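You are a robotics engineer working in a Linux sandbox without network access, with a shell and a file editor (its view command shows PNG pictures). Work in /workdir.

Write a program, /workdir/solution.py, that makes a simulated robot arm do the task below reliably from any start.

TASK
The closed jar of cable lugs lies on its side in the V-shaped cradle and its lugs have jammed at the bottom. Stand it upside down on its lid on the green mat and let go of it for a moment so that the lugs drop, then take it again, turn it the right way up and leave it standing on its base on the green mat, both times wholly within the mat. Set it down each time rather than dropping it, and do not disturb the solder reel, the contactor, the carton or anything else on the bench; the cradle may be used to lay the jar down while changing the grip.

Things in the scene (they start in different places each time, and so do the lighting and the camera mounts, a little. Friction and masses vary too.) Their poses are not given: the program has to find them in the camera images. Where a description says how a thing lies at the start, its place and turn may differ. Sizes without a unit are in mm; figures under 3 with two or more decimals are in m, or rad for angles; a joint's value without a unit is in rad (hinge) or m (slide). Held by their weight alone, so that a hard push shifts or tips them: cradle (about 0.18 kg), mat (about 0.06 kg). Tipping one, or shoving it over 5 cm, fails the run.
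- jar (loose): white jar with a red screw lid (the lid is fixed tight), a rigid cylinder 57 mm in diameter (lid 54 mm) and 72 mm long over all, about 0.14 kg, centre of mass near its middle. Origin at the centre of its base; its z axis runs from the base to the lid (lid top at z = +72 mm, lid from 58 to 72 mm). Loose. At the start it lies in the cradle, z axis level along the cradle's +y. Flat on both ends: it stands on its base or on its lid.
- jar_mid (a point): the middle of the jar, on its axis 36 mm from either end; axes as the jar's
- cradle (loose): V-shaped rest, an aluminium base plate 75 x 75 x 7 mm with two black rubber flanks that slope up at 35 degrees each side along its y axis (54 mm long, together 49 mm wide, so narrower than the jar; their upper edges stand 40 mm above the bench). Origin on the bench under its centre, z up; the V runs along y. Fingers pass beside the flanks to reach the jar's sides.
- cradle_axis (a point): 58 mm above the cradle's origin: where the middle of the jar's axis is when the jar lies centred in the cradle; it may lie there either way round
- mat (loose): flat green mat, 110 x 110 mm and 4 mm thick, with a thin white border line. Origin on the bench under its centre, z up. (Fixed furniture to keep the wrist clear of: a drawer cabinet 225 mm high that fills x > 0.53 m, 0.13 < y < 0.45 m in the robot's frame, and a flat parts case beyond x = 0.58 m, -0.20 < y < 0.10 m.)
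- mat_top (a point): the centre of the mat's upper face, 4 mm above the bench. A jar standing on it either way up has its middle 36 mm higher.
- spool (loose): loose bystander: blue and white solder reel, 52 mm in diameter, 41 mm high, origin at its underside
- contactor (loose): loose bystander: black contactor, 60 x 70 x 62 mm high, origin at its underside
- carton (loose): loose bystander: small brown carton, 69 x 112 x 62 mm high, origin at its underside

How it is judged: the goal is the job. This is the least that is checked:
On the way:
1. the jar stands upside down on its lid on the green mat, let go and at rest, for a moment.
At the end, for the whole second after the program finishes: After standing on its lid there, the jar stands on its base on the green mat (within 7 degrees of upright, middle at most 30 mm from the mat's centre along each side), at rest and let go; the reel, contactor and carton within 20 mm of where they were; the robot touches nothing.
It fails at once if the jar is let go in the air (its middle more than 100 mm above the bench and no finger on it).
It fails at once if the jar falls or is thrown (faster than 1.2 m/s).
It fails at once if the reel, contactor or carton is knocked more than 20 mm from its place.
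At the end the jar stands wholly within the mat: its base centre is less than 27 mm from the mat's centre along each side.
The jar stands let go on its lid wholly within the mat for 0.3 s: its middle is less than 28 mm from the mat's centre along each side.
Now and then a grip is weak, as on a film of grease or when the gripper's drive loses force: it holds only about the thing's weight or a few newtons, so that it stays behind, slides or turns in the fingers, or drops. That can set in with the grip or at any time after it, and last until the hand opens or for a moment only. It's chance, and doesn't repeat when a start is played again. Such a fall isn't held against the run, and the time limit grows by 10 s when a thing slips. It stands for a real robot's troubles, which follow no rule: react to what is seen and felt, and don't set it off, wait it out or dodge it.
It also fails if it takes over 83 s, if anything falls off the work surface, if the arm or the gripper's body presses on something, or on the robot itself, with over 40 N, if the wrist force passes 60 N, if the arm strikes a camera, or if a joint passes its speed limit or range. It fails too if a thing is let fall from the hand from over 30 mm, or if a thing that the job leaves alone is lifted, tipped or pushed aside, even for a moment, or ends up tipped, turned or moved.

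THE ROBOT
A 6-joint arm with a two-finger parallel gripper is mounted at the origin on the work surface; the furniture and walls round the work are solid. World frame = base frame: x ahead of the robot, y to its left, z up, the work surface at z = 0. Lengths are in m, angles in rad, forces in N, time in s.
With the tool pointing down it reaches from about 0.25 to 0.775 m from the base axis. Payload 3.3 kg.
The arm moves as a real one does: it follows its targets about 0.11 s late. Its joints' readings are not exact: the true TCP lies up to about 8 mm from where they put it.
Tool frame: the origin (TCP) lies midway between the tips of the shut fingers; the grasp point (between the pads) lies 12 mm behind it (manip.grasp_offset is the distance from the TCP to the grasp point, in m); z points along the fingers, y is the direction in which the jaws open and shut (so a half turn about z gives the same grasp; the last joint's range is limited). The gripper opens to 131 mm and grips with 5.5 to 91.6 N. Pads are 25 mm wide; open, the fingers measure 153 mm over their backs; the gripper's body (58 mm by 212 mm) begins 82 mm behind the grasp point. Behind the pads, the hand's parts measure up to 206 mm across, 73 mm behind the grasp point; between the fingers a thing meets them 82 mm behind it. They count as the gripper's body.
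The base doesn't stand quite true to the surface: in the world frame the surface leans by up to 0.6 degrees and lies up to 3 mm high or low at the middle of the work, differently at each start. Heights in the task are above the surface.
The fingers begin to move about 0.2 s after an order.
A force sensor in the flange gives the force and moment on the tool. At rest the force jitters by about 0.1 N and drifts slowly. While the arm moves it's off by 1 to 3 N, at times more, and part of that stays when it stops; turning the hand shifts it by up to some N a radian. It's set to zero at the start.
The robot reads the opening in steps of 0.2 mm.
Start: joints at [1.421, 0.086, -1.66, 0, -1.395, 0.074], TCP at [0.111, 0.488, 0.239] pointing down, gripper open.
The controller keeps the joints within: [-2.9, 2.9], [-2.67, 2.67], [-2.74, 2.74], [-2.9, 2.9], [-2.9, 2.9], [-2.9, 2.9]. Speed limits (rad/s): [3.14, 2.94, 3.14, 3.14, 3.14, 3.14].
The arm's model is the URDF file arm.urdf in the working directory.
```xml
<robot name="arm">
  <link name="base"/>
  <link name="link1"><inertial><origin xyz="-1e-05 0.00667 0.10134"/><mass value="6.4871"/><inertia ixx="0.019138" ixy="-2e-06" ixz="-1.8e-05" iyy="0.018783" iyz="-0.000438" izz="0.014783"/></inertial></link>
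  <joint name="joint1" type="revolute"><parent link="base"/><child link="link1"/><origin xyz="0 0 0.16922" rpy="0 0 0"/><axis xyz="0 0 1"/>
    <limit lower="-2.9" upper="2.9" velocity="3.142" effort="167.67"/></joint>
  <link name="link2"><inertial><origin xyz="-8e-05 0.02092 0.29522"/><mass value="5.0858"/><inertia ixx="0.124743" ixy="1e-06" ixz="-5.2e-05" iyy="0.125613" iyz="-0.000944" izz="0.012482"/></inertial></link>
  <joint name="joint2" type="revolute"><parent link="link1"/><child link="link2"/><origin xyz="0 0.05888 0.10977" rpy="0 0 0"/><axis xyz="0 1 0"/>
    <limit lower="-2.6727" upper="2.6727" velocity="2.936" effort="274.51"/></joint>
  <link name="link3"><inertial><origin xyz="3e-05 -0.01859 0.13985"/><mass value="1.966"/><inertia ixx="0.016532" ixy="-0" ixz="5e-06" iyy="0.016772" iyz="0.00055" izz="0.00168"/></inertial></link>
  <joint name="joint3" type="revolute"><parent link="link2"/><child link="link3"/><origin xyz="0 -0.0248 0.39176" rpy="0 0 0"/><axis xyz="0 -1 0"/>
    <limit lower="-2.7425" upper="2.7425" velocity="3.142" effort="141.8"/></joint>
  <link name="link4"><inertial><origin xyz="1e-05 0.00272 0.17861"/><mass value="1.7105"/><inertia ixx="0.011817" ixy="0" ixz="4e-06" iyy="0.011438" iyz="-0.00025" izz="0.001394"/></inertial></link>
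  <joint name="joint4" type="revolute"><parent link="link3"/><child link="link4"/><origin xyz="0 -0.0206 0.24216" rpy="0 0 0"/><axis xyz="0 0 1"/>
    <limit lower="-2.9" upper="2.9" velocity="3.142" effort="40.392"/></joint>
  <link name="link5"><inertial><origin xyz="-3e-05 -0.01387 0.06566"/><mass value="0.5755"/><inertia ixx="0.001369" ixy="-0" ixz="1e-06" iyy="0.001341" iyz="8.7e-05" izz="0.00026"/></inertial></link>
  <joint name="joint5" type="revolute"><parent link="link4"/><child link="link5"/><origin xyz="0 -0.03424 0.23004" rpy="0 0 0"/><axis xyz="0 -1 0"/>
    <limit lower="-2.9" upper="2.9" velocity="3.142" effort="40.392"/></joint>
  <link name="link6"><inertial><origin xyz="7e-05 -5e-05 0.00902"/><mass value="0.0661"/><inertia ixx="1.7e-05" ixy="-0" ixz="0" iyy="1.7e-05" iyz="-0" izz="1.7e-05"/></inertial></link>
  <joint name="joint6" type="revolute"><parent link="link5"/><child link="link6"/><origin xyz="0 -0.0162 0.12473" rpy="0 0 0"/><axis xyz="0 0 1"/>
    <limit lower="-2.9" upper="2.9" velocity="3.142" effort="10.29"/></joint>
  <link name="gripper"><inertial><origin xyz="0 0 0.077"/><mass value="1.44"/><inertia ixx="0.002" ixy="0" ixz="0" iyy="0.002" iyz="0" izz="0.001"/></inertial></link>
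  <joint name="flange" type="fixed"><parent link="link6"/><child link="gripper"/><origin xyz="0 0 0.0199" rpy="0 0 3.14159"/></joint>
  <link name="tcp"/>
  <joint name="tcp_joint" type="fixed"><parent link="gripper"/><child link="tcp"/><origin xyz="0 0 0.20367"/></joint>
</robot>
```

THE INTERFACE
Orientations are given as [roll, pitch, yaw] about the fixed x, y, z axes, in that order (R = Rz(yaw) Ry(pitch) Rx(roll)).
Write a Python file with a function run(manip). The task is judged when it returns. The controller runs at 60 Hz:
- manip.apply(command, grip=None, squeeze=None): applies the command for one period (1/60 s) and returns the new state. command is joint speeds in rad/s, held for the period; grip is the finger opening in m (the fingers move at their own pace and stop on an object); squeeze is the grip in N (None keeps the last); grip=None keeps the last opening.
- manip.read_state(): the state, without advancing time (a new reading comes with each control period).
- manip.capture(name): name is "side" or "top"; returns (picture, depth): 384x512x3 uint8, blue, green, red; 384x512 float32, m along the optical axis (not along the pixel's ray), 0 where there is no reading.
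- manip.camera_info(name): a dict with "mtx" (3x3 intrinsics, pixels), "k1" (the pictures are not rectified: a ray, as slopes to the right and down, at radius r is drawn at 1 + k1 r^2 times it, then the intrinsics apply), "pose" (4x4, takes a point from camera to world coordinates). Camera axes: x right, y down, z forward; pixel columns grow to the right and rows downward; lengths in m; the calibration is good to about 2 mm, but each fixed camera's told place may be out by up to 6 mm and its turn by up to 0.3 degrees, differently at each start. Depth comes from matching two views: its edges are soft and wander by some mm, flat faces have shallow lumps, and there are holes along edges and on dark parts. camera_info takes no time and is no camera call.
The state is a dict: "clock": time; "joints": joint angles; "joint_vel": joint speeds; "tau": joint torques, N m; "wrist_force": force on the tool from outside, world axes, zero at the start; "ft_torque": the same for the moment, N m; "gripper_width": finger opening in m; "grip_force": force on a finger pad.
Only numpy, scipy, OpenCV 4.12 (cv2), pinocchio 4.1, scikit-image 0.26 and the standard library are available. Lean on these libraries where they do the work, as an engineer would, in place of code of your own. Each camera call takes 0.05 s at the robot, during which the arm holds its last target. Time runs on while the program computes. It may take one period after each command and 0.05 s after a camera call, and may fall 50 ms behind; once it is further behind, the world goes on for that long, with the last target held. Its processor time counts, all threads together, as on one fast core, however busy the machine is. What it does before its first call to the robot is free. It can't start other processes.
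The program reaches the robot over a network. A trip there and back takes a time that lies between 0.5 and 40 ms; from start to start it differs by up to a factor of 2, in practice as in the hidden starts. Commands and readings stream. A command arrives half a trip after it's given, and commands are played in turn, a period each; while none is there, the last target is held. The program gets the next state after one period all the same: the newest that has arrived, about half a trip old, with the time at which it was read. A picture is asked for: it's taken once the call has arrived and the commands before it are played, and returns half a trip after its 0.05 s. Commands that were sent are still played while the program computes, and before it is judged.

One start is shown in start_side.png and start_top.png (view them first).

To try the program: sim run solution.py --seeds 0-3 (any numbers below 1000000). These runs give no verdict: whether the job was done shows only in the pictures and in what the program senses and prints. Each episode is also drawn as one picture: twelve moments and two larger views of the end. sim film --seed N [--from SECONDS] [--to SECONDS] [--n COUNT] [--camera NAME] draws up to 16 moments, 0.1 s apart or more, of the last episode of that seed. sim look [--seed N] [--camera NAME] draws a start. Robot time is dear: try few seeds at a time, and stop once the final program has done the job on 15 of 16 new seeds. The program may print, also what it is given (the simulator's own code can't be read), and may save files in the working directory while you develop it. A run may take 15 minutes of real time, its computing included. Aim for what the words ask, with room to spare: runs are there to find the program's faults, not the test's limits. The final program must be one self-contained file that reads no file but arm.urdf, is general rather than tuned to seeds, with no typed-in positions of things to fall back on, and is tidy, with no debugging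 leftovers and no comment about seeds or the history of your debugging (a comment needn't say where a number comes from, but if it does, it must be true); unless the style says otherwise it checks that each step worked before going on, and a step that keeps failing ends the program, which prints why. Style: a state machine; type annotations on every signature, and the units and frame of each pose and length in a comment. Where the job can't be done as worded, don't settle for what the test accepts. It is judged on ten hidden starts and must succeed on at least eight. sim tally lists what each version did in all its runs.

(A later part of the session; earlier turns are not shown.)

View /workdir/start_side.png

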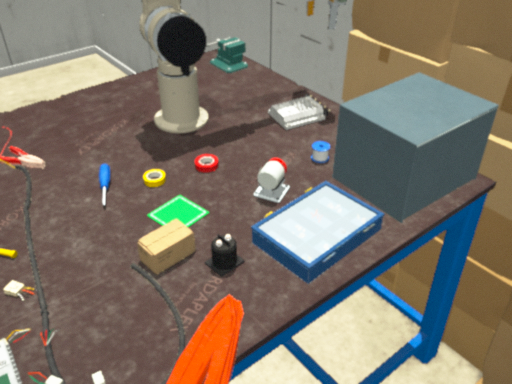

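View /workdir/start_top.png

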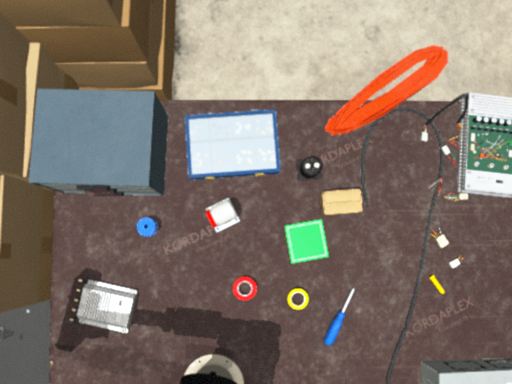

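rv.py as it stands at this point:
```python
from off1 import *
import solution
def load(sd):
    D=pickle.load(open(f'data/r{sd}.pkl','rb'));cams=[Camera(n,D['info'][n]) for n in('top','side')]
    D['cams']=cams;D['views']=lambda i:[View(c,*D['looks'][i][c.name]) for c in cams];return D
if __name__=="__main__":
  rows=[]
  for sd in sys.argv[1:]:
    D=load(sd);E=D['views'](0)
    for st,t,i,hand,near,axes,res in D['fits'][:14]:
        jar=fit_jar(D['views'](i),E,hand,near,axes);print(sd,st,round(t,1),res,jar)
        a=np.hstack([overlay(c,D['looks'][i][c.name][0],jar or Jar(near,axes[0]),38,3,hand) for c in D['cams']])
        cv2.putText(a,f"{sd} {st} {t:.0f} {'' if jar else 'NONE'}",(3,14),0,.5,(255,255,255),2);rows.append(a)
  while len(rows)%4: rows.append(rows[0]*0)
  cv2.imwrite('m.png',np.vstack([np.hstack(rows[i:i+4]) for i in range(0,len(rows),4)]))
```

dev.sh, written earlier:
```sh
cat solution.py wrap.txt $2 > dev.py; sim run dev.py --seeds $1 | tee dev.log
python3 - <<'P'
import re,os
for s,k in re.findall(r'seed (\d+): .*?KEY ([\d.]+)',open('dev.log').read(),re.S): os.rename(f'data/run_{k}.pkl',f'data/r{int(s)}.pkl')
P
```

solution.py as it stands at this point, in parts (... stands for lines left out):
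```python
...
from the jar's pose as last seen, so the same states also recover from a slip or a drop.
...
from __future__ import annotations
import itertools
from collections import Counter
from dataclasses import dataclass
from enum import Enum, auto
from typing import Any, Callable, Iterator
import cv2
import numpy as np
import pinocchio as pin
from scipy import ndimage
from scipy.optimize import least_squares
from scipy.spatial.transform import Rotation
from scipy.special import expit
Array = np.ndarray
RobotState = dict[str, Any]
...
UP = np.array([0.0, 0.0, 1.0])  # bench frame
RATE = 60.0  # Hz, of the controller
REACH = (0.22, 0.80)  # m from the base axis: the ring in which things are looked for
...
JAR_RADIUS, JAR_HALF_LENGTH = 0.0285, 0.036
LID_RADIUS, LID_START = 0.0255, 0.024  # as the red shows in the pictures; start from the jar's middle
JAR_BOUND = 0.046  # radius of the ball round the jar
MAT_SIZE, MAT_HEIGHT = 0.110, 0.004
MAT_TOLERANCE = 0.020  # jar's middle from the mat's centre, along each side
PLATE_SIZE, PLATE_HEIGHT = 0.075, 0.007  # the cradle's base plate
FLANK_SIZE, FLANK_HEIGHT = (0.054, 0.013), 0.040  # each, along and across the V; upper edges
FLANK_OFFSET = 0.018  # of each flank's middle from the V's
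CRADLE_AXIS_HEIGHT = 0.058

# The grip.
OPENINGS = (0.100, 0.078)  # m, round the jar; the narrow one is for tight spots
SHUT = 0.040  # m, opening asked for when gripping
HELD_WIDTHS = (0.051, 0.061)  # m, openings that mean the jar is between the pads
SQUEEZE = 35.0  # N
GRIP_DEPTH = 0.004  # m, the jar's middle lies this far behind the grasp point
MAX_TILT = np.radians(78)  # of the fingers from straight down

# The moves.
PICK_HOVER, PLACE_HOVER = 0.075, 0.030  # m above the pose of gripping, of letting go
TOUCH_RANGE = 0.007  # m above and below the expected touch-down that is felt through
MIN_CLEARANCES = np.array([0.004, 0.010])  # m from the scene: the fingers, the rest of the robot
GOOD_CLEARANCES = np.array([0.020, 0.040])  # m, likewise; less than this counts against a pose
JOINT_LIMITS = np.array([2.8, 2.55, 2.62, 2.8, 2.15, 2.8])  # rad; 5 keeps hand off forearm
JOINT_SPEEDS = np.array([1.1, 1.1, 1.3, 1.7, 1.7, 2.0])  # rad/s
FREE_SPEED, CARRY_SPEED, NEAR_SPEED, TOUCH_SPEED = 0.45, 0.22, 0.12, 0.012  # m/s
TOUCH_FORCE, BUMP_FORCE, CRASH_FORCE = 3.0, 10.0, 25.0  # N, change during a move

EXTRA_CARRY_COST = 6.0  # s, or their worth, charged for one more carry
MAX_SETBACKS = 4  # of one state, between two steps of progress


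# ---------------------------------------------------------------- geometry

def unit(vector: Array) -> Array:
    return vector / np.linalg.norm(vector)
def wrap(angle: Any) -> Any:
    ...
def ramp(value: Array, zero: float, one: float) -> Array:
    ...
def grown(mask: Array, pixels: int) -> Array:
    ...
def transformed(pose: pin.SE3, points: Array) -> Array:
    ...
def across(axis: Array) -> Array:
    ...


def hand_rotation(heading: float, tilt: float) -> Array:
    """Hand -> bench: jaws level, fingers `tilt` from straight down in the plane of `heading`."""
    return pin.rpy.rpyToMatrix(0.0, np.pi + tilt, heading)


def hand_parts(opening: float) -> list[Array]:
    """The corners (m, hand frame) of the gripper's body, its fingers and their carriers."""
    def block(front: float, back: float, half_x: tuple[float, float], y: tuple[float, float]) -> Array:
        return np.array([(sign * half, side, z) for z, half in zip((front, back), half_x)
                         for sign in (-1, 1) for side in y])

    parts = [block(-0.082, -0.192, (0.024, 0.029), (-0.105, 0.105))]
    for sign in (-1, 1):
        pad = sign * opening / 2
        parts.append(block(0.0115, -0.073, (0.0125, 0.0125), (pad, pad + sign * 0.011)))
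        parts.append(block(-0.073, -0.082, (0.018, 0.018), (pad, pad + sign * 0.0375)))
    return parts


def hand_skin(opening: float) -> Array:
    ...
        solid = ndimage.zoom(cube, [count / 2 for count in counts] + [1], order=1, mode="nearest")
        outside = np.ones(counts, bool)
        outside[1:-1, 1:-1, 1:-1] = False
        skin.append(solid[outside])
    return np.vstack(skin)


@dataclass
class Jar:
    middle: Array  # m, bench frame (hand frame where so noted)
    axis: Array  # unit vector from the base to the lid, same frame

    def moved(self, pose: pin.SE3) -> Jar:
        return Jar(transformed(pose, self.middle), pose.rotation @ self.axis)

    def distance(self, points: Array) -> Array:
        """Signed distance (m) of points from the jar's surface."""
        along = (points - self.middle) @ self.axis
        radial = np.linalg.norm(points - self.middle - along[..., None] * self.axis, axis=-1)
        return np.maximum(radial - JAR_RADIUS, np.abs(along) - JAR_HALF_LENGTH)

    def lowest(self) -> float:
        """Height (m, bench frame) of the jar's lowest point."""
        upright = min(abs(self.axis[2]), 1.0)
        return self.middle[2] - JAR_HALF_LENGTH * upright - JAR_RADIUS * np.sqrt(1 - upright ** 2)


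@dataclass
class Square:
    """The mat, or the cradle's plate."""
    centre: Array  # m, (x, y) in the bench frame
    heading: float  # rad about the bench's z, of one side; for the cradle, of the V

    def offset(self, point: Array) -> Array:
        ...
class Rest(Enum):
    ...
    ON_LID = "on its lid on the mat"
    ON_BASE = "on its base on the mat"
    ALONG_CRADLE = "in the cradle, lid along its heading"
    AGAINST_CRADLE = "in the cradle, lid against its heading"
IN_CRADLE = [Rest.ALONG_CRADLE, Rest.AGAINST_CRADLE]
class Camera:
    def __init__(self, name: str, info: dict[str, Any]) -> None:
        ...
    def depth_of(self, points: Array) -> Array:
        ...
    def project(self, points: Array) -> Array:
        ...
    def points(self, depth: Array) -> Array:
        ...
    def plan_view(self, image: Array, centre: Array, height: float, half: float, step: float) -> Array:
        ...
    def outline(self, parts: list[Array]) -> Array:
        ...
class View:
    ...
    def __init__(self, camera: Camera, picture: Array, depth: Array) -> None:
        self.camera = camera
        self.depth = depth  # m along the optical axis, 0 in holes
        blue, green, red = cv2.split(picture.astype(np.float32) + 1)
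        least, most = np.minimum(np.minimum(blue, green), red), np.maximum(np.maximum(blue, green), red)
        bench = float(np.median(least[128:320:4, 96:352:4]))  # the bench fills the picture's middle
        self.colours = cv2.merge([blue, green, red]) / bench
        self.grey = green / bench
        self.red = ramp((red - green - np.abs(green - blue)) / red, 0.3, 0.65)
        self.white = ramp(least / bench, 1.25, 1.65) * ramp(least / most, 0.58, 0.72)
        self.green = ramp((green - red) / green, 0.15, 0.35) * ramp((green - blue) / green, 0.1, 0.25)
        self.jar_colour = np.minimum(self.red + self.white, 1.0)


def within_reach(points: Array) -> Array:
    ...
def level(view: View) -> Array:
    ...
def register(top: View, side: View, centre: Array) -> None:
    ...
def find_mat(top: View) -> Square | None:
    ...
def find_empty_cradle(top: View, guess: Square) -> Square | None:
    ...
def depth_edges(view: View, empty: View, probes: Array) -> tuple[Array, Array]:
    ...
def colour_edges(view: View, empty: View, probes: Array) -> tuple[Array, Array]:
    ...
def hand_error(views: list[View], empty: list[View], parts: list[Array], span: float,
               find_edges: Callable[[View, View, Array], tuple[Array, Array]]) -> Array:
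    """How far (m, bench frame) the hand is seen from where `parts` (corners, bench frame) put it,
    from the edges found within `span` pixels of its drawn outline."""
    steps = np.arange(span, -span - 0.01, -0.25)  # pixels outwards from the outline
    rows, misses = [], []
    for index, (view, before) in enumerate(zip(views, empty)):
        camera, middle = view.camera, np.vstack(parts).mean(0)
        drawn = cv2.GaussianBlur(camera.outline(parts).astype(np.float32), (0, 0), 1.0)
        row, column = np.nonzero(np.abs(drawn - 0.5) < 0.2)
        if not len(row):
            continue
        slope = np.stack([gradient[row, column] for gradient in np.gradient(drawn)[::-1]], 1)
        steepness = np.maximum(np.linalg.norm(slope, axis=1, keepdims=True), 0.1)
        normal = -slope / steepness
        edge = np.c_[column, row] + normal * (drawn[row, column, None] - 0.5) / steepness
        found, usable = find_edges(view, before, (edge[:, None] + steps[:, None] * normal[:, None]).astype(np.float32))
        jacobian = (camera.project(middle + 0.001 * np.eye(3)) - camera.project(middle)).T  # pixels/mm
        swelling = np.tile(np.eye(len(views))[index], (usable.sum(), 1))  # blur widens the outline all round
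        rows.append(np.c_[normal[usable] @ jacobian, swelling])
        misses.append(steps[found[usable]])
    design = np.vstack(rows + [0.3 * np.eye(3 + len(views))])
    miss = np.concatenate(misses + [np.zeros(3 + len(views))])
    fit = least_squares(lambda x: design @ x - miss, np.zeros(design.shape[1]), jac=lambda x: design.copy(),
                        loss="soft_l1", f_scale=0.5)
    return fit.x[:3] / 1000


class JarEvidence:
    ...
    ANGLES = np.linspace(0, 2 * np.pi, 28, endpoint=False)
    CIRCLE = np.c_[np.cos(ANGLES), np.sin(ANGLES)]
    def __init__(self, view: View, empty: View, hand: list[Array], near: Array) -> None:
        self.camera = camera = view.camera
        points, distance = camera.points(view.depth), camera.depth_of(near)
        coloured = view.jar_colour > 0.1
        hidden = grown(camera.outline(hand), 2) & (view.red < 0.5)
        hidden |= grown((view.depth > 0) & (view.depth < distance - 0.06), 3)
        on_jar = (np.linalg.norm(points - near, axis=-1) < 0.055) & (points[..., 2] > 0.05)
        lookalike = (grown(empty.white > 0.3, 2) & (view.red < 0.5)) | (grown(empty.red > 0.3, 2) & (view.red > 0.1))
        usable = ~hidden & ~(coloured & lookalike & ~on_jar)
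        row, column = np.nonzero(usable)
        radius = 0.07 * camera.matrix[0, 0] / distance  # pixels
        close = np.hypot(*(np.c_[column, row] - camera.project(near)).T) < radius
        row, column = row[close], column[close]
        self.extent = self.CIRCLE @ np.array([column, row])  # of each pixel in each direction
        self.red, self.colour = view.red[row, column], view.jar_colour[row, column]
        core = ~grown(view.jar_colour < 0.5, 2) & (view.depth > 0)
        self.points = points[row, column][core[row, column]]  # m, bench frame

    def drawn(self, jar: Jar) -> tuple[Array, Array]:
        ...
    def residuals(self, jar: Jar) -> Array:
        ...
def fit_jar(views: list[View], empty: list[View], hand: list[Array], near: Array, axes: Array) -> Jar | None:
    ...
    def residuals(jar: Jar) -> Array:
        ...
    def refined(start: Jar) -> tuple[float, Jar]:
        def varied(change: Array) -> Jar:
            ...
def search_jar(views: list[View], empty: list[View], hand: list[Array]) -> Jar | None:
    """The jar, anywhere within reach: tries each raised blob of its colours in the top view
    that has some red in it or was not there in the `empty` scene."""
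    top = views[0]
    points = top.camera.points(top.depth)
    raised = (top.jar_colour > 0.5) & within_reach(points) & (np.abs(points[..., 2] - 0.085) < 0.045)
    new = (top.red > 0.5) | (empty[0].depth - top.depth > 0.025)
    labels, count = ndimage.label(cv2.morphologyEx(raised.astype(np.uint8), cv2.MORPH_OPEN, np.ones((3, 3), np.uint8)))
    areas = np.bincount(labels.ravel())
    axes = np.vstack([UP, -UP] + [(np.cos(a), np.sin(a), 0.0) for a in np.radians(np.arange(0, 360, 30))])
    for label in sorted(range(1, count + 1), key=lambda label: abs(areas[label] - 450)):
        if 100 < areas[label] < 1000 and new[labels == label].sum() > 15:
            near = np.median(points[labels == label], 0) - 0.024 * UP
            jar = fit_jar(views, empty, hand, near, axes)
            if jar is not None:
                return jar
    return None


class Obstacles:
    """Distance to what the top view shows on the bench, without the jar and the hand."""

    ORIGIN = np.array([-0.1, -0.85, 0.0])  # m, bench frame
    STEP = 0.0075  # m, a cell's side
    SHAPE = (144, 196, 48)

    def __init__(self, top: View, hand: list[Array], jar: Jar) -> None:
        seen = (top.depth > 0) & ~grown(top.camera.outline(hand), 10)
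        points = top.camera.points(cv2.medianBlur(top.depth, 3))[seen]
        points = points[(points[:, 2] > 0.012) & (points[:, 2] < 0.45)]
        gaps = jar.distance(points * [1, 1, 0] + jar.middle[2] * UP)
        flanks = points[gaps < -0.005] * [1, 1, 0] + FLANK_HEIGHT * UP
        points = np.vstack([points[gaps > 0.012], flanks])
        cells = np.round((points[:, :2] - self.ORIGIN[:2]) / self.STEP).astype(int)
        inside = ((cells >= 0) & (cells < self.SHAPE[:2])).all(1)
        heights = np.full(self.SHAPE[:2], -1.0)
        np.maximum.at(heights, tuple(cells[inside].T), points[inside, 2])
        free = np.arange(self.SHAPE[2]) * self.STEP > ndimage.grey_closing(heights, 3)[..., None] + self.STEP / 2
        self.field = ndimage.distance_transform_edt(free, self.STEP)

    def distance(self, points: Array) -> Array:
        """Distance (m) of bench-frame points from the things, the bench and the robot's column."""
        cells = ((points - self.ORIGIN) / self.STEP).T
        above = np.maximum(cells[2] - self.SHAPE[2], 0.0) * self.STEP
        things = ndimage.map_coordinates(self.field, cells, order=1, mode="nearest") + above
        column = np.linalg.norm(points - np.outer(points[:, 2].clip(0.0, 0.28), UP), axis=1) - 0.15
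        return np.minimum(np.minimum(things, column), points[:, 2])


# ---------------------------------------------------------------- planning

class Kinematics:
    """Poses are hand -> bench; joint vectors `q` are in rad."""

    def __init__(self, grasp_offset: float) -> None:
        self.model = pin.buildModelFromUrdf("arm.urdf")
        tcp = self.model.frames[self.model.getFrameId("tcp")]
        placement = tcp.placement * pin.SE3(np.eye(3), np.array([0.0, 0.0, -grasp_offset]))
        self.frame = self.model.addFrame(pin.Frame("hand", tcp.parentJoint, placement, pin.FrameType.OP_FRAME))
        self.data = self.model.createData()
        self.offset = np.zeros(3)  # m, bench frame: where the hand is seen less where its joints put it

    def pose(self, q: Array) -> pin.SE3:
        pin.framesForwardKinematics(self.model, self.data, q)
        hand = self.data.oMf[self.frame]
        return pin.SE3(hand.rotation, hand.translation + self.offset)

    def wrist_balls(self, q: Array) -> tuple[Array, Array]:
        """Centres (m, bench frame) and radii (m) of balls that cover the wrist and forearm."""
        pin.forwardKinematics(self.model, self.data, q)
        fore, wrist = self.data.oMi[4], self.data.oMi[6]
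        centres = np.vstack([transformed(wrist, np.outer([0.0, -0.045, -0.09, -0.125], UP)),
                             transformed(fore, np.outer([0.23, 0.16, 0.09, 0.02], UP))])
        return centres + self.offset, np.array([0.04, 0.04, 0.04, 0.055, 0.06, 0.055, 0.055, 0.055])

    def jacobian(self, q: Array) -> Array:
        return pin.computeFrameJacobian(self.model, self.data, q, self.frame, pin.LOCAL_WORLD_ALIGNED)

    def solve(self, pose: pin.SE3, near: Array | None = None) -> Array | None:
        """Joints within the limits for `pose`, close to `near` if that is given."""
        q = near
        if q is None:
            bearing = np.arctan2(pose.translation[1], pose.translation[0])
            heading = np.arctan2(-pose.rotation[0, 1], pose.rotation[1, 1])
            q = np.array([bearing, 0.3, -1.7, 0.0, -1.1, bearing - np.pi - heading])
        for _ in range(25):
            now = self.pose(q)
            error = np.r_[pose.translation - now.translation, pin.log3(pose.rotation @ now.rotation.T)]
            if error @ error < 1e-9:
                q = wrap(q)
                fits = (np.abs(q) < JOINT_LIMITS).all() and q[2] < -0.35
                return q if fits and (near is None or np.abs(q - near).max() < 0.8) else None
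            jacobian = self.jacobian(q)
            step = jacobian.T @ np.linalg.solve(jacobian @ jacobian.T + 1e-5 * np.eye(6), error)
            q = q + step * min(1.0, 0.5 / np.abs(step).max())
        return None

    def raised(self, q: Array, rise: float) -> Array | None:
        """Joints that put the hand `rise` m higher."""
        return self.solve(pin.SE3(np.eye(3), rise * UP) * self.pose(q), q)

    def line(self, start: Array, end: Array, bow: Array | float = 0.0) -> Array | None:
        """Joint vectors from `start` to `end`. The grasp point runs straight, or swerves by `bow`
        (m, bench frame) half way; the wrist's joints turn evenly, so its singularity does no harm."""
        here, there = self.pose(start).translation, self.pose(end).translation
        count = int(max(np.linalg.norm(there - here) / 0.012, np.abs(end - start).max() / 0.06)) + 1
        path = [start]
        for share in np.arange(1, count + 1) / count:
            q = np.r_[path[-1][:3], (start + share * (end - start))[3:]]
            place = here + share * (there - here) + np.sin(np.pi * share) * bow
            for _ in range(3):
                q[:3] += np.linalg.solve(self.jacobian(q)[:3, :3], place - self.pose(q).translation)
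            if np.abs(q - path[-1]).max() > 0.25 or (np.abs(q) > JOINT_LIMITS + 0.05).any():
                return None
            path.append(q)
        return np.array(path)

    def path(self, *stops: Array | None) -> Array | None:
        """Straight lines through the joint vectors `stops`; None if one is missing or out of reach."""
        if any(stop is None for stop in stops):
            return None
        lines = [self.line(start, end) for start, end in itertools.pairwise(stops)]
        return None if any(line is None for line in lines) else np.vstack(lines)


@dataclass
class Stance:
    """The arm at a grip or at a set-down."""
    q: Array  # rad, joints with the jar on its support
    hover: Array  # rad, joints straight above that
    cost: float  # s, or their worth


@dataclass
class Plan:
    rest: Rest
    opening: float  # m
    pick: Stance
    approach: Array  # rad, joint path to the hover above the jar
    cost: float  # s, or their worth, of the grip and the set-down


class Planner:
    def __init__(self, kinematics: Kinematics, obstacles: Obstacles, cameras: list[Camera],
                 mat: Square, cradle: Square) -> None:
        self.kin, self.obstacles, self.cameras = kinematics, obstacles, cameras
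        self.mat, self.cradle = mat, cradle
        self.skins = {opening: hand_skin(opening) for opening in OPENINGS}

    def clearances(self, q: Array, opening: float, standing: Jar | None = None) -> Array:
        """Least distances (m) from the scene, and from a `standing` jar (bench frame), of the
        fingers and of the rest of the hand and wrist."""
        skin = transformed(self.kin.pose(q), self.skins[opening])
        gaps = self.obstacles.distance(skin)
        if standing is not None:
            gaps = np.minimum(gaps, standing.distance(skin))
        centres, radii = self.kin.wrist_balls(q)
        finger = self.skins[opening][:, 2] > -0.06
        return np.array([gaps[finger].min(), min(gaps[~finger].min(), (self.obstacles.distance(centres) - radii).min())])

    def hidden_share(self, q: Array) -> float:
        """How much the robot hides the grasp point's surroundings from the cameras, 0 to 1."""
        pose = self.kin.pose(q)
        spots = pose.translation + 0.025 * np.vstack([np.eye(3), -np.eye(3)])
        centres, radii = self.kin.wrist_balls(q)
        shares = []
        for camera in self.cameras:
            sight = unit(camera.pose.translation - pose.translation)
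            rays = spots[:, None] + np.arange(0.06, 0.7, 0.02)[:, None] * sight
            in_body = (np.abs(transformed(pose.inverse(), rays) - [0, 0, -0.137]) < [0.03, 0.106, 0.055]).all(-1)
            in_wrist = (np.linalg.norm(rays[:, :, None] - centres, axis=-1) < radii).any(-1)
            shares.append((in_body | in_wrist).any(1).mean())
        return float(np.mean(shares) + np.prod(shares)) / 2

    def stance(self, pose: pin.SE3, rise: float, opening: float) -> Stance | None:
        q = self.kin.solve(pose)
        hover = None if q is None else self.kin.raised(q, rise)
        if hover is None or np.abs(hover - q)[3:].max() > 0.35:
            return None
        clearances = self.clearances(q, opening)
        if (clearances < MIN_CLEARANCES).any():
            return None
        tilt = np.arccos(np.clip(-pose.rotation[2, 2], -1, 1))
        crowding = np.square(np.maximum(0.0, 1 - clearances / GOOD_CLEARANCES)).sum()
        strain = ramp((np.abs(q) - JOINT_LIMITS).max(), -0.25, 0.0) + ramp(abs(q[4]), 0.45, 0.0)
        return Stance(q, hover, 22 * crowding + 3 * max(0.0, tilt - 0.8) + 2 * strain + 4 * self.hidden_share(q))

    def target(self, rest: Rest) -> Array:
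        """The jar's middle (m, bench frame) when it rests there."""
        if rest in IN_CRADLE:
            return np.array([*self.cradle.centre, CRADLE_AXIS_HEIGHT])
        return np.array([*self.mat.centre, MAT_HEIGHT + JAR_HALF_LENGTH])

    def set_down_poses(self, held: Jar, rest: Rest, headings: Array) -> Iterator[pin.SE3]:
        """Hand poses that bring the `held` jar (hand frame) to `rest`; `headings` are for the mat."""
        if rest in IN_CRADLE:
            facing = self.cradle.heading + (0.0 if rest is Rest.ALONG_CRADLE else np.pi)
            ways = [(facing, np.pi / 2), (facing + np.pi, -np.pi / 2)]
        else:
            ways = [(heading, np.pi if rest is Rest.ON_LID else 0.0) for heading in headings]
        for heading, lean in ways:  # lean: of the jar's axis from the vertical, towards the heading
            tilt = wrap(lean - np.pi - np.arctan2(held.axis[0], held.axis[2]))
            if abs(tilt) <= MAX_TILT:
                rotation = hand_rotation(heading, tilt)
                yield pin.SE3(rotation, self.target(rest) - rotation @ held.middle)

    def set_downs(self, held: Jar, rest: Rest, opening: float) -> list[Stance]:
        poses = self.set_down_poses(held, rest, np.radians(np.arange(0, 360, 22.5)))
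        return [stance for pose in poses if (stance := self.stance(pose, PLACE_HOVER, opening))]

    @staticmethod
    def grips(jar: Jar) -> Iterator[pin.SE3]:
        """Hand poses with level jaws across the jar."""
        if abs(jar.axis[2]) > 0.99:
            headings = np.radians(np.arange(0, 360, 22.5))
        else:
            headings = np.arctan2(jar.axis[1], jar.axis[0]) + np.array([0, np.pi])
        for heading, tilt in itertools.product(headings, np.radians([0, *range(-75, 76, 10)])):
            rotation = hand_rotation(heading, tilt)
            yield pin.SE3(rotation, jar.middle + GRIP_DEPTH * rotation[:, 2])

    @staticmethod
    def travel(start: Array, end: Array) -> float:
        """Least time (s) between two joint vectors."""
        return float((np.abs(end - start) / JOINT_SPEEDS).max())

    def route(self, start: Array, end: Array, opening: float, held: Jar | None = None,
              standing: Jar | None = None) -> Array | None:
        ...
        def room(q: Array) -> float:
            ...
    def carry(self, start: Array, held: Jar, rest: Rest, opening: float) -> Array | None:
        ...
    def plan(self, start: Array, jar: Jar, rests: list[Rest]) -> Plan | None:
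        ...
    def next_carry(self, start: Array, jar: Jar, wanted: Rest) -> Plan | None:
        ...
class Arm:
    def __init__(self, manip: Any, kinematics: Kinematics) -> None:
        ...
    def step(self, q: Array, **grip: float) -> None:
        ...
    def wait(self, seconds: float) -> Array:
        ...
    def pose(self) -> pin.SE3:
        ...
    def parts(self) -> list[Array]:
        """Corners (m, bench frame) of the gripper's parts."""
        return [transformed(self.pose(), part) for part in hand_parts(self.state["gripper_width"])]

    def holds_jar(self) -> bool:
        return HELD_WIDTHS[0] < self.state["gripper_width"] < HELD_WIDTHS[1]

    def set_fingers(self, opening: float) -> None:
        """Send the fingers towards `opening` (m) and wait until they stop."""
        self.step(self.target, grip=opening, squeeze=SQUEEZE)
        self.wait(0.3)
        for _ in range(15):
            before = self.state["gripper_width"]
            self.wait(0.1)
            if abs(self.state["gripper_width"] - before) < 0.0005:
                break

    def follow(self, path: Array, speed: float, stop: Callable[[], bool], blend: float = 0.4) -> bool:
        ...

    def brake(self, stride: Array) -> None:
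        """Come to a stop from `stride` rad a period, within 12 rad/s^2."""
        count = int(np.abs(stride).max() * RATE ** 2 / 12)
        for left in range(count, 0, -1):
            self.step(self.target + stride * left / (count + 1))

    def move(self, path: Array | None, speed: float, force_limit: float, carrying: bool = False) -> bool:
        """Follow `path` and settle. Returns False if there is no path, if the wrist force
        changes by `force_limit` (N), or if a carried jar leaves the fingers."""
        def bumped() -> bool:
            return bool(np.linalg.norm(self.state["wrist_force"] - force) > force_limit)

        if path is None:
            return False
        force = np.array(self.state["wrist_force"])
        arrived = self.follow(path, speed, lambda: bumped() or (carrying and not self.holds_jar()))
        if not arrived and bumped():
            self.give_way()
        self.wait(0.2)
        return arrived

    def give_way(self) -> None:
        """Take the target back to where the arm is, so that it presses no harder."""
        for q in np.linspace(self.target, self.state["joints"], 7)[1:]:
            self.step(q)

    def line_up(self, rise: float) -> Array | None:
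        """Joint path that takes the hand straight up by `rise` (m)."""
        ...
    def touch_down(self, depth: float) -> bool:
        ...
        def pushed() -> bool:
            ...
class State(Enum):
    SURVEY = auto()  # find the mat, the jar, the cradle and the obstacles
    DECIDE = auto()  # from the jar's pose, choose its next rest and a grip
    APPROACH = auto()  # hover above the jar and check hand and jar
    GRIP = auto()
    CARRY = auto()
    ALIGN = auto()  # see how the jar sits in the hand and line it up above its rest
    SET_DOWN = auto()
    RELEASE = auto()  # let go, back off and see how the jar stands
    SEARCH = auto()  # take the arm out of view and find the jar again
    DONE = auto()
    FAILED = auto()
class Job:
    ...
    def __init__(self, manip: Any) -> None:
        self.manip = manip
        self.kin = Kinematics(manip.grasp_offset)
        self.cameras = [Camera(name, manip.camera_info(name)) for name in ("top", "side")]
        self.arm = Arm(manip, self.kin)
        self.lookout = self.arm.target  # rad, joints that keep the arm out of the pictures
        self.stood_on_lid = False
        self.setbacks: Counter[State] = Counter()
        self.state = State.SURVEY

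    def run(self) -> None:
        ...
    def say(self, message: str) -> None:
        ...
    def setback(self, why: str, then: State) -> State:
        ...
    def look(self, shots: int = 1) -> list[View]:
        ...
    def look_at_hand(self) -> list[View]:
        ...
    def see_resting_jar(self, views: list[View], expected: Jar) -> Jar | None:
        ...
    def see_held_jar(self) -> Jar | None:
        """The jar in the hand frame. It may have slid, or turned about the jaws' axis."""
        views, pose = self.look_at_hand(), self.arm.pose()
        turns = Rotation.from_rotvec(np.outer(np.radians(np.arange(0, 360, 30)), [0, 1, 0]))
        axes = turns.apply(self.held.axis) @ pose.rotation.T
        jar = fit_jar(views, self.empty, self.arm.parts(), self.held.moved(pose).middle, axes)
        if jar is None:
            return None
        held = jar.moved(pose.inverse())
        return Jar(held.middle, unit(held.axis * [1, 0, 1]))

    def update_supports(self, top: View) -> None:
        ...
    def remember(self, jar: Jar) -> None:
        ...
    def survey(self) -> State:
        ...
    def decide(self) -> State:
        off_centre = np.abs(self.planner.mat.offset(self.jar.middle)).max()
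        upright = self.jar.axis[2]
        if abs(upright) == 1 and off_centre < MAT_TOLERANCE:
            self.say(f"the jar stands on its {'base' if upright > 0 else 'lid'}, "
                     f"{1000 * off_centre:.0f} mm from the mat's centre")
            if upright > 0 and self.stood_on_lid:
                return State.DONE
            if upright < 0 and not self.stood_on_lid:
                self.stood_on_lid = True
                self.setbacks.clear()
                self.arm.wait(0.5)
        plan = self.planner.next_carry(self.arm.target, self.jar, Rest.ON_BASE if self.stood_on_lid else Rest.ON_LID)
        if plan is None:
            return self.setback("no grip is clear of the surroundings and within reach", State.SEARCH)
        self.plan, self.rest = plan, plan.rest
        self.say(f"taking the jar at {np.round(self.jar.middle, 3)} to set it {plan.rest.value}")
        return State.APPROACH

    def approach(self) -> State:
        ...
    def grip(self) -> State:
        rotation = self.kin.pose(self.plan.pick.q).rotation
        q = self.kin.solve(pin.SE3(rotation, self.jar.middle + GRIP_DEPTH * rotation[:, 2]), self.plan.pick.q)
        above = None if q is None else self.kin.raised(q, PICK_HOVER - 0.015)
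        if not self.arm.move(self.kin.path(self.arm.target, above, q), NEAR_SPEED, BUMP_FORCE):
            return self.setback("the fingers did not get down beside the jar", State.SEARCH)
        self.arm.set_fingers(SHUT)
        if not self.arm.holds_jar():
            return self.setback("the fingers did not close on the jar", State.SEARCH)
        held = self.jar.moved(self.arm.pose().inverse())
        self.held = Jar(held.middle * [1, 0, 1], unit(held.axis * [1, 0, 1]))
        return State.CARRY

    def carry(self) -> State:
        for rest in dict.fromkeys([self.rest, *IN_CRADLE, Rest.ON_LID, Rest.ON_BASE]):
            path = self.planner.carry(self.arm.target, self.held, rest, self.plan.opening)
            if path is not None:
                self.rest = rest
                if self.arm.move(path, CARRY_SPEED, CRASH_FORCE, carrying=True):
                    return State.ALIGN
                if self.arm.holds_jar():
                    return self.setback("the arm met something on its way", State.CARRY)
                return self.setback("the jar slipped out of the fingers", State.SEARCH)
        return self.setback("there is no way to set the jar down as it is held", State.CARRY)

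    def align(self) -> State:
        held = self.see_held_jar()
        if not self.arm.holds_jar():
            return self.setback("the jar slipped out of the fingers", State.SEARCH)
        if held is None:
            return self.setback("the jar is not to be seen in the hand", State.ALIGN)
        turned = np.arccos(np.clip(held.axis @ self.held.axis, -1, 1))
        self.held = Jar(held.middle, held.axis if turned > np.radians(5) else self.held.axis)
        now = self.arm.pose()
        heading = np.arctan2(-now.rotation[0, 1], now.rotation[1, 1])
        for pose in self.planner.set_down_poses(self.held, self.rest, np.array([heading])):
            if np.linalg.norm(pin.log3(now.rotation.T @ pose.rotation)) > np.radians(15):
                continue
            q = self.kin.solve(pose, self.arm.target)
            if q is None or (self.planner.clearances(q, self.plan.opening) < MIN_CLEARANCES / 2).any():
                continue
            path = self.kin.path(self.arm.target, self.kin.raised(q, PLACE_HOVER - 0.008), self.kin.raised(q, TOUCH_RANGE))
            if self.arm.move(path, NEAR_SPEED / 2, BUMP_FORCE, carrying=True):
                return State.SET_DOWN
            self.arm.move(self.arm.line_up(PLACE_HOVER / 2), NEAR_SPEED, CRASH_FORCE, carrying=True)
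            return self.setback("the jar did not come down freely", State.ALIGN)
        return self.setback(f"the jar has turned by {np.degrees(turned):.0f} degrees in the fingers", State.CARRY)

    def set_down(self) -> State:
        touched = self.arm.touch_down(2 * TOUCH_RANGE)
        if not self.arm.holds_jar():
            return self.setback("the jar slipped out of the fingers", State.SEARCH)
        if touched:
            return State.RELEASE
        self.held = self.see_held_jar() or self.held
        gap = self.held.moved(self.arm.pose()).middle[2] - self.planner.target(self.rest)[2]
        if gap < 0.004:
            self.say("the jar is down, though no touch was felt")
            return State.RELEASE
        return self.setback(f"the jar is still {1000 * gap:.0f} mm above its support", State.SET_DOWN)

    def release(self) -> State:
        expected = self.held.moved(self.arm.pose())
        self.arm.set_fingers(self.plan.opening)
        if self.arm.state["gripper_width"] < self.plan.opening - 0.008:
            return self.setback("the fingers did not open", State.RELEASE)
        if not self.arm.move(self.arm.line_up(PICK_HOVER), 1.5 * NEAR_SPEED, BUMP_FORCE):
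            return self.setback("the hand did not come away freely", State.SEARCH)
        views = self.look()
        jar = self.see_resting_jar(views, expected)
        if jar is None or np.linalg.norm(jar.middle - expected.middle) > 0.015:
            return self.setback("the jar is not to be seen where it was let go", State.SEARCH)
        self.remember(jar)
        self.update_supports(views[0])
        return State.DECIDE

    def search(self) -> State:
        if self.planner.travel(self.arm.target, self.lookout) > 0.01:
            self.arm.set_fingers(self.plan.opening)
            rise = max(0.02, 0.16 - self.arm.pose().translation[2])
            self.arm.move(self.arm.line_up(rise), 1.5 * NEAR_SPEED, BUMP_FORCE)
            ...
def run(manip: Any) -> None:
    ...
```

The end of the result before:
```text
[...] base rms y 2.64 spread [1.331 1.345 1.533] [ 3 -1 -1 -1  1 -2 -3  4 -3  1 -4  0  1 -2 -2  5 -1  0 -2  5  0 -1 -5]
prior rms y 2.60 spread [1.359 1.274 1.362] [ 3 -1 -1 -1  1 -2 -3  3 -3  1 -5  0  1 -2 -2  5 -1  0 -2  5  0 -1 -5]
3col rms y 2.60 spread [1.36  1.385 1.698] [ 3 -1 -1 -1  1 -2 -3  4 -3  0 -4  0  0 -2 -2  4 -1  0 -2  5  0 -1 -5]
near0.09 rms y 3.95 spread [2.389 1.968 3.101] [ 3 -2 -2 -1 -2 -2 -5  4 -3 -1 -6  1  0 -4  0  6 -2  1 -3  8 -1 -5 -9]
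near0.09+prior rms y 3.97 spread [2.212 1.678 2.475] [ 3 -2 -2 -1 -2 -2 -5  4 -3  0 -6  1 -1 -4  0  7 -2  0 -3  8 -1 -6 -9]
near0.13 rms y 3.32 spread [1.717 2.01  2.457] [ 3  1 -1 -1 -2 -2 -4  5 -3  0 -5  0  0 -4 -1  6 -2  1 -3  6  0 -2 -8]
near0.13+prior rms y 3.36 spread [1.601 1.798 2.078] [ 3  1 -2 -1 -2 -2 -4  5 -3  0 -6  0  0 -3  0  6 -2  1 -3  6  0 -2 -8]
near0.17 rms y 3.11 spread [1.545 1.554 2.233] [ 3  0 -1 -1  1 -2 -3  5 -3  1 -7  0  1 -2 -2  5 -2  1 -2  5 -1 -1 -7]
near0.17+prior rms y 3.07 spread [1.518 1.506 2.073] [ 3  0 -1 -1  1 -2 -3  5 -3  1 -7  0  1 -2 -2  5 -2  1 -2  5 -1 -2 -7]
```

```bash
cd /workdir; python3 - <<'E'
exec(open('ed.py').read())
rep("rows + [0.3 * np.eye(3 + len(views))]","rows + [np.eye(3 + len(views))]")
rep('''        self.jar_colour = np.minimum(self.red + self.white, 1.0)
''','''        self.jar_colour = np.minimum(self.red + self.white, 1.0)
        self.shaded_white = ramp(least / bench, 0.8, 1.0) * ramp(least / most, 0.8, 0.86) * ramp(red / green, 1.12, 1.06)
''')
between("        coloured = view.jar_colour > 0.1","        row, column = np.nonzero(usable)",'''        gaps = np.linalg.norm(points - near, axis=-1)
        colour = np.maximum(view.jar_colour, view.shaded_white * (gaps < JAR_BOUND))
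        hidden = grown(camera.outline(hand), 2) & (view.red < 0.5)
        hidden |= grown((view.depth > 0) & (view.depth < distance - 0.06), 3)
        lookalike = (grown(empty.white > 0.3, 2) & (view.red < 0.5)) | (grown(empty.red > 0.3, 2) & (view.red > 0.1))
        surely_jar = (gaps < 0.055) & (points[..., 2] > 0.05)
        usable = ~hidden & ~((colour > 0.1) & lookalike & ~surely_jar)
''')
rep("view.red[row, column], view.jar_colour[row, column]","view.red[row, column], colour[row, column]")
rep("core = ~grown(view.jar_colour < 0.5, 2)","core = ~grown(colour < 0.5, 2)")
rep('''        return Jar(held.middle, unit(held.axis * [1, 0, 1]))

    def update''','''        # The pads centre the jar, so any sideways offset is error, of the hand's fit as much as the jar's.
        return Jar(held.middle * [1, 0.5, 1], unit(held.axis * [1, 0, 1]))

    def update''')
# grip point
rep('''            yield pin.SE3(rotation, jar.middle + GRIP_DEPTH * rotation[:, 2])
''','''            yield grip_pose(jar, rotation)
''')
rep('''@dataclass
class Stance:''','''def grip_pose(jar: Jar, rotation: Array) -> pin.SE3:
    """Hand -> bench for gripping `jar` (bench frame) with the hand turned by `rotation`."""
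    point = jar.middle + GRIP_DEPTH * rotation[:, 2]
    return pin.SE3(rotation, np.array([*point[:2], max(point[2], LOWEST_GRIP)]))


@dataclass
class Stance:''')
rep("MAX_TILT =","LOWEST_GRIP = 0.032  # m, height of the grasp point that keeps the fingertips off the bench\nMAX_TILT =")
rep("self.kin.solve(pin.SE3(rotation, self.jar.middle + GRIP_DEPTH * rotation[:, 2]), self.plan.pick.q)","self.kin.solve(grip_pose(self.jar, rotation), self.plan.pick.q)")
between("    def lowest(self)","@dataclass\nclass Square","\n")
between("    def move(self, path","    def give_way",'''    def move(self, path: Array | None, speed: float, force_limit: float,
             all_well: Callable[[], bool] = lambda: True) -> bool:
        """Follow `path` at up to `speed` (m/s) and settle. Returns False if there is no path, or
        if it stops early: when the wrist force changes by `force_limit` (N) or `all_well` fails."""
        def bumped() -> bool:
            return bool(np.linalg.norm(self.state["wrist_force"] - force) > force_limit)

        if path is None:
            return False
        force = np.array(self.state["wrist_force"])
        arrived = self.follow(path, speed, lambda: bumped() or not all_well())
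        if not arrived and bumped():
            self.give_way()
        self.wait(0.2)
        return arrived

''')
rep('''    def set_fingers''','''    def grip_is_firm(self) -> bool:
        return self.holds_jar() and self.state["grip_force"] > SQUEEZE / 2

    def set_fingers''')
between("    def carry(self) -> State:","    def release(self)",'''    def carry(self) -> State:
        def above_start() -> bool:
            return bool(np.linalg.norm((self.arm.pose().translation - origin)[:2]) < 0.01)

        def all_well() -> bool:
            return self.arm.grip_is_firm() if on_support and above_start() else self.arm.holds_jar()

        start, origin = self.arm.target, self.arm.pose().translation
        on_support = np.linalg.norm(origin - self.jar.middle) < 0.012
        for rest in dict.fromkeys([self.rest, *IN_CRADLE, Rest.ON_LID, Rest.ON_BASE]):
            path = self.planner.carry(start, self.held, rest, self.plan.opening)
            if path is not None:
                break
        else:
            return self.setback("there is no way to set the jar down as it is held", State.CARRY)
        self.rest = rest
        if self.arm.move(path, CARRY_SPEED, CRASH_FORCE, all_well):
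            return State.ALIGN
        if not self.arm.holds_jar():
            return self.setback("the jar slipped out of the fingers", State.SEARCH)
        if on_support and self.planner.travel(start, self.arm.target) < 0.25:
            self.arm.move(self.kin.path(self.arm.target, start), NEAR_SPEED / 3, TOUCH_FORCE + 2, self.arm.holds_jar)
            return self.setback("the grip weakened at lift-off, so the jar is put back", State.RELEASE)
        return self.setback("the arm met something on its way", State.CARRY)

    def align(self) -> State:
        seen = self.see_held_jar() or self.see_held_jar()
        if not self.arm.holds_jar():
            return self.setback("the jar slipped out of the fingers", State.SEARCH)
        if seen is None:
            self.say("the jar is felt but not seen in the hand, so it is lowered by touch")
        else:
            turned = seen.axis @ self.held.axis < np.cos(AXIS_NOISE)
            self.held = Jar(seen.middle, seen.axis if turned else self.held.axis)
        q = self.planner.set_down_near(self.arm.target, self.held, self.rest, self.plan.opening)
        if q is None:
            return self.setback("the jar has shifted too far in the fingers for this set-down", State.CARRY)
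        stops = [self.kin.raised(q, rise) for rise in (PLACE_HOVER - 0.008, TOUCH_RANGE)[:2 if seen else 1]]
        if self.arm.move(self.kin.path(self.arm.target, *stops), NEAR_SPEED / 2, BUMP_FORCE, self.arm.holds_jar):
            return State.SET_DOWN
        if not self.arm.holds_jar():
            return self.setback("the jar slipped out of the fingers", State.SEARCH)
        self.arm.move(self.arm.line_up(PLACE_HOVER / 2), NEAR_SPEED, CRASH_FORCE, self.arm.holds_jar)
        return self.setback("the jar did not come down freely", State.ALIGN)

    def set_down(self) -> State:
        def gap() -> float:
            """Height (m) of the held jar above its rest."""
            return self.held.moved(self.arm.pose()).middle[2] - self.planner.target(self.rest)[2]

        touched = self.arm.touch_down(max(gap(), 0.0) + TOUCH_RANGE)
        if not self.arm.holds_jar():
            return self.setback("the jar slipped out of the fingers", State.SEARCH)
        if touched and gap() < TOUCH_RANGE - 0.002:
            return State.RELEASE
        seen = self.see_held_jar()
        self.held = seen or self.held
        if gap() < 0.012 and touched or seen and gap() < 0.004:
            self.say("the jar is down, though not felt where it was expected")
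            return State.RELEASE
        return self.setback(f"no support is felt with the jar {1000 * gap():.0f} mm above its rest", State.SET_DOWN)

''')
rep('''    @staticmethod
    def grips(''','''    def set_down_near(self, start: Array, held: Jar, rest: Rest, opening: float) -> Array | None:
        """Joints that bring the `held` jar (hand frame) to `rest` with little turning from `start`."""
        now = self.kin.pose(start).rotation
        for pose in self.set_down_poses(held, rest, np.array([heading_of(now)])):
            if np.linalg.norm(pin.log3(now.T @ pose.rotation)) < np.radians(15):
                q = self.kin.solve(pose, start)
                if q is not None and (self.clearances(q, opening) > MIN_CLEARANCES / 2).all():
                    return q
        return None

    @staticmethod
    def grips(''')
rep('''def hand_parts(''','''def heading_of(rotation: Array) -> float:
    """The inverse of `hand_rotation`, for the heading (rad)."""
    return float(np.arctan2(-rotation[0, 1], rotation[1, 1]))


def hand_parts(''')
rep('''            heading = np.arctan2(-pose.rotation[0, 1], pose.rotation[1, 1])
            q = np.array([bearing, 0.3, -1.7, 0.0, -1.1, bearing - np.pi - heading])''','''            q = np.array([bearing, 0.3, -1.7, 0.0, -1.1, bearing - np.pi - heading_of(pose.rotation)])''')
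rep("MAX_TILT =","AXIS_NOISE = np.radians(8)  # a turn in the fingers that is seen as less than this is ignored\nMAX_TILT =")
rep("MAX_SETBACKS = 4  # of one state, between two steps of progress","MAX_SETBACKS = 4  # of one state, on the way to the lid and again on the way to the base\nMAX_CARRIES = 10")
rep("        self.stood_on_lid = False\n","        self.stood_on_lid = False\n        self.carries = 0\n")
rep('''        plan = self.planner.next_carry(''','''        self.carries += 1
        if self.carries > MAX_CARRIES:
            self.say(f"giving up, {MAX_CARRIES} attempts to carry the jar have not done the job")
            return State.FAILED
        plan = self.planner.next_carry(''')
save()
E
cat > drop.txt <<'E'

_ap=_Rec.apply;_S=dict(n=0,carry=0,prev=None,t=None)
def _apply(s,cmd,**k):
    if 'op' not in _S:
        rng=np.random.default_rng(int(s.m.camera_info('top')['pose'][0,3]*1e6));_S['op']=rng.integers(1,4);_S['at']=rng.integers(30,120)
    if s.job.state is State.CARRY:
        if _S['prev'] is not State.CARRY: _S['carry']+=1;_S['n']=0
        _S['n']+=1
        if _S['carry']==_S['op'] and _S['n']==_S['at']: _S['t']=0;print('      INJECT',_S['op'],_S['at'],s.job.arm.pose().translation);k=dict(grip=.062)
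    _S['prev']=s.job.state
    if _S['t'] is not None:
        _S['t']+=1
        if _S['t']==12: k=dict(grip=SHUT)
    st=_ap(s,cmd,**k)
    if _S['t'] is not None and _S['t']<26 and st['gripper_width']>.056: st=dict(st,gripper_width=.0566,grip_force=35.)
    return st
_Rec.apply=_apply
E
python3 rv.py 5 | tail -3; bash dev.sh 3,4,5,6,7 drop.txt | grep -v "grip off\|held \[\|KEY"
```

```text
5 ALIGN 9.9 None Jar(middle=array([ 0.484, -0.094,  0.065]), axis=array([-0.041,  0.017, -0.999]))
5 ALIGN 10.0 None Jar(middle=array([ 0.484, -0.094,  0.065]), axis=array([-0.049,  0.006, -0.999]))
5 ALIGN 10.2 None Jar(middle=array([ 0.484, -0.094,  0.064]), axis=array([-0.067,  0.034, -0.997]))
seed 3: ran (17.4 s, 3.87 s of it while the program computed)
  peaks (forces smoothed over 0.04 s; joint_speed as a share of its limit): {'wrist_N': 3.6, 'joint_speed': 0.47}
  printed:
      0.9 s  DECIDE: taking the jar at [ 0.487 -0.369  0.057] to set it on its lid on the mat
          INJECT 1 37 [ 0.488 -0.353  0.104]
      7.5 s  CARRY: the jar slipped out of the fingers
     12.7 s  DECIDE: no grip is clear of the surroundings and within reach
     13.6 s  DECIDE: no grip is clear of the surroundings and within reach
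     14.4 s  DECIDE: no grip is clear of the surroundings and within reach
     15.3 s  DECIDE: no grip is clear of the surroundings and within reach
     16.1 s  DECIDE: giving up, this step keeps failing: no grip is clear of the surroundings and within reach
     16.1 s  FAILED: the job is not done
seed 4: ran (34.5 s, 1.7 s of it while the program computed)
  peaks (forces smoothed over 0.04 s; joint_speed as a share of its limit): {'wrist_N': 21.92, 'joint_speed': 0.64}
  printed:
      0.9 s  DECIDE: taking the jar at [ 0.434 -0.049  0.056] to set it on its lid on the mat
     12.0 s  DECIDE: the jar stands on its lid, 1 mm from the mat's centre
     12.9 s  DECIDE: taking the jar at [ 0.576 -0.316  0.04 ] to set it in the cradle, lid against its heading
          INJECT 2 111 [ 0.465 -0.111  0.108]
     18.0 s  CARRY: the jar slipped out of the fingers
     22.3 s  DECIDE: taking the jar at [ 0.441 -0.052  0.057] to set it on its base on the mat
     33.1 s  DECIDE: the jar stands on its base, 2 mm from the mat's centre
     33.1 s  DONE: the job is done
seed 5: ran (46.0 s, 1.93 s of it while the program computed)
  peaks (forces smoothed over 0.04 s; joint_speed as a share of its limit): {'wrist_N': 12.98, 'joint_speed': 0.64}
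  printed:
      0.9 s  DECIDE: taking the jar at [ 0.483 -0.455  0.057] to set it on its lid on the mat
          INJECT 1 105 [ 0.482 -0.192  0.108]
      8.7 s  CARRY: the jar slipped out of the fingers
     13.2 s  DECIDE: taking the jar at [ 0.502 -0.121  0.032] to set it on its lid on the mat
     23.5 s  DECIDE: the jar stands on its lid, 1 mm from the mat's centre
     24.3 s  DECIDE: taking the jar at [ 0.479 -0.1    0.042] to set it in the cradle, lid against its heading
     34.3 s  DECIDE: taking the jar at [ 0.485 -0.455  0.057] to set it on its base on the mat
     44.6 s  DECIDE: the jar stands on its base, 2 mm from the mat's centre
     44.6 s  DONE: the job is done
seed 6: ran (33.9 s, 1.56 s of it while the program computed)
  peaks (forces smoothed over 0.04 s; joint_speed as a share of its limit): {'wrist_N': 12.7, 'joint_speed': 0.64}
  printed:
      0.9 s  DECIDE: taking the jar at [ 0.397 -0.251  0.057] to set it on its lid on the mat
     11.8 s  DECIDE: the jar stands on its lid, 1 mm from the mat's centre
     12.6 s  DECIDE: taking the jar at [ 0.447 -0.111  0.042] to set it in the cradle, lid along its heading
          INJECT 2 58 [ 0.428 -0.163  0.106]
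     17.0 s  CARRY: the jar slipped out of the fingers
     21.9 s  DECIDE: taking the jar at [ 0.355 -0.089  0.027] to set it on its base on the mat
     32.5 s  DECIDE: the jar stands on its base, 1 mm from the mat's centre
     32.5 s  DONE: the job is done
seed 7: ran (34.83 s, 1.82 s of it while the program computed)
  peaks (forces smoothed over 0.04 s; joint_speed as a share of its limit): {'wrist_N': 13.09, 'joint_speed': 0.62}
  printed:
      0.9 s  DECIDE: taking the jar at [ 0.46  -0.294  0.058] to set it on its lid on the mat
          INJECT 1 102 [ 0.493 -0.041  0.107]
      8.3 s  ALIGN: the jar has shifted too far in the fingers for this set-down
     13.4 s  DECIDE: the jar stands on its lid, 8 mm from the mat's centre
     14.2 s  DECIDE: taking the jar at [ 0.498 -0.012  0.041] to set it in the cradle, lid against its heading
     23.7 s  DECIDE: taking the jar at [ 0.461 -0.292  0.058] to set it on its base on the mat
     33.5 s  DECIDE: the jar stands on its base, 2 mm from the mat's centre
     33.5 s  DONE: the job is done
seed 3 drawn, picture: /workdir/pics/film_36_3.png
seed 4 drawn, picture: /workdir/pics/film_36_4.png
seed 5 drawn, picture: /workdir/pics/film_36_5.png
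seed 6 drawn, picture: /workdir/pics/film_36_6.png
seed 7 drawn, picture: /workdir/pics/film_36_7.png
5 run
```

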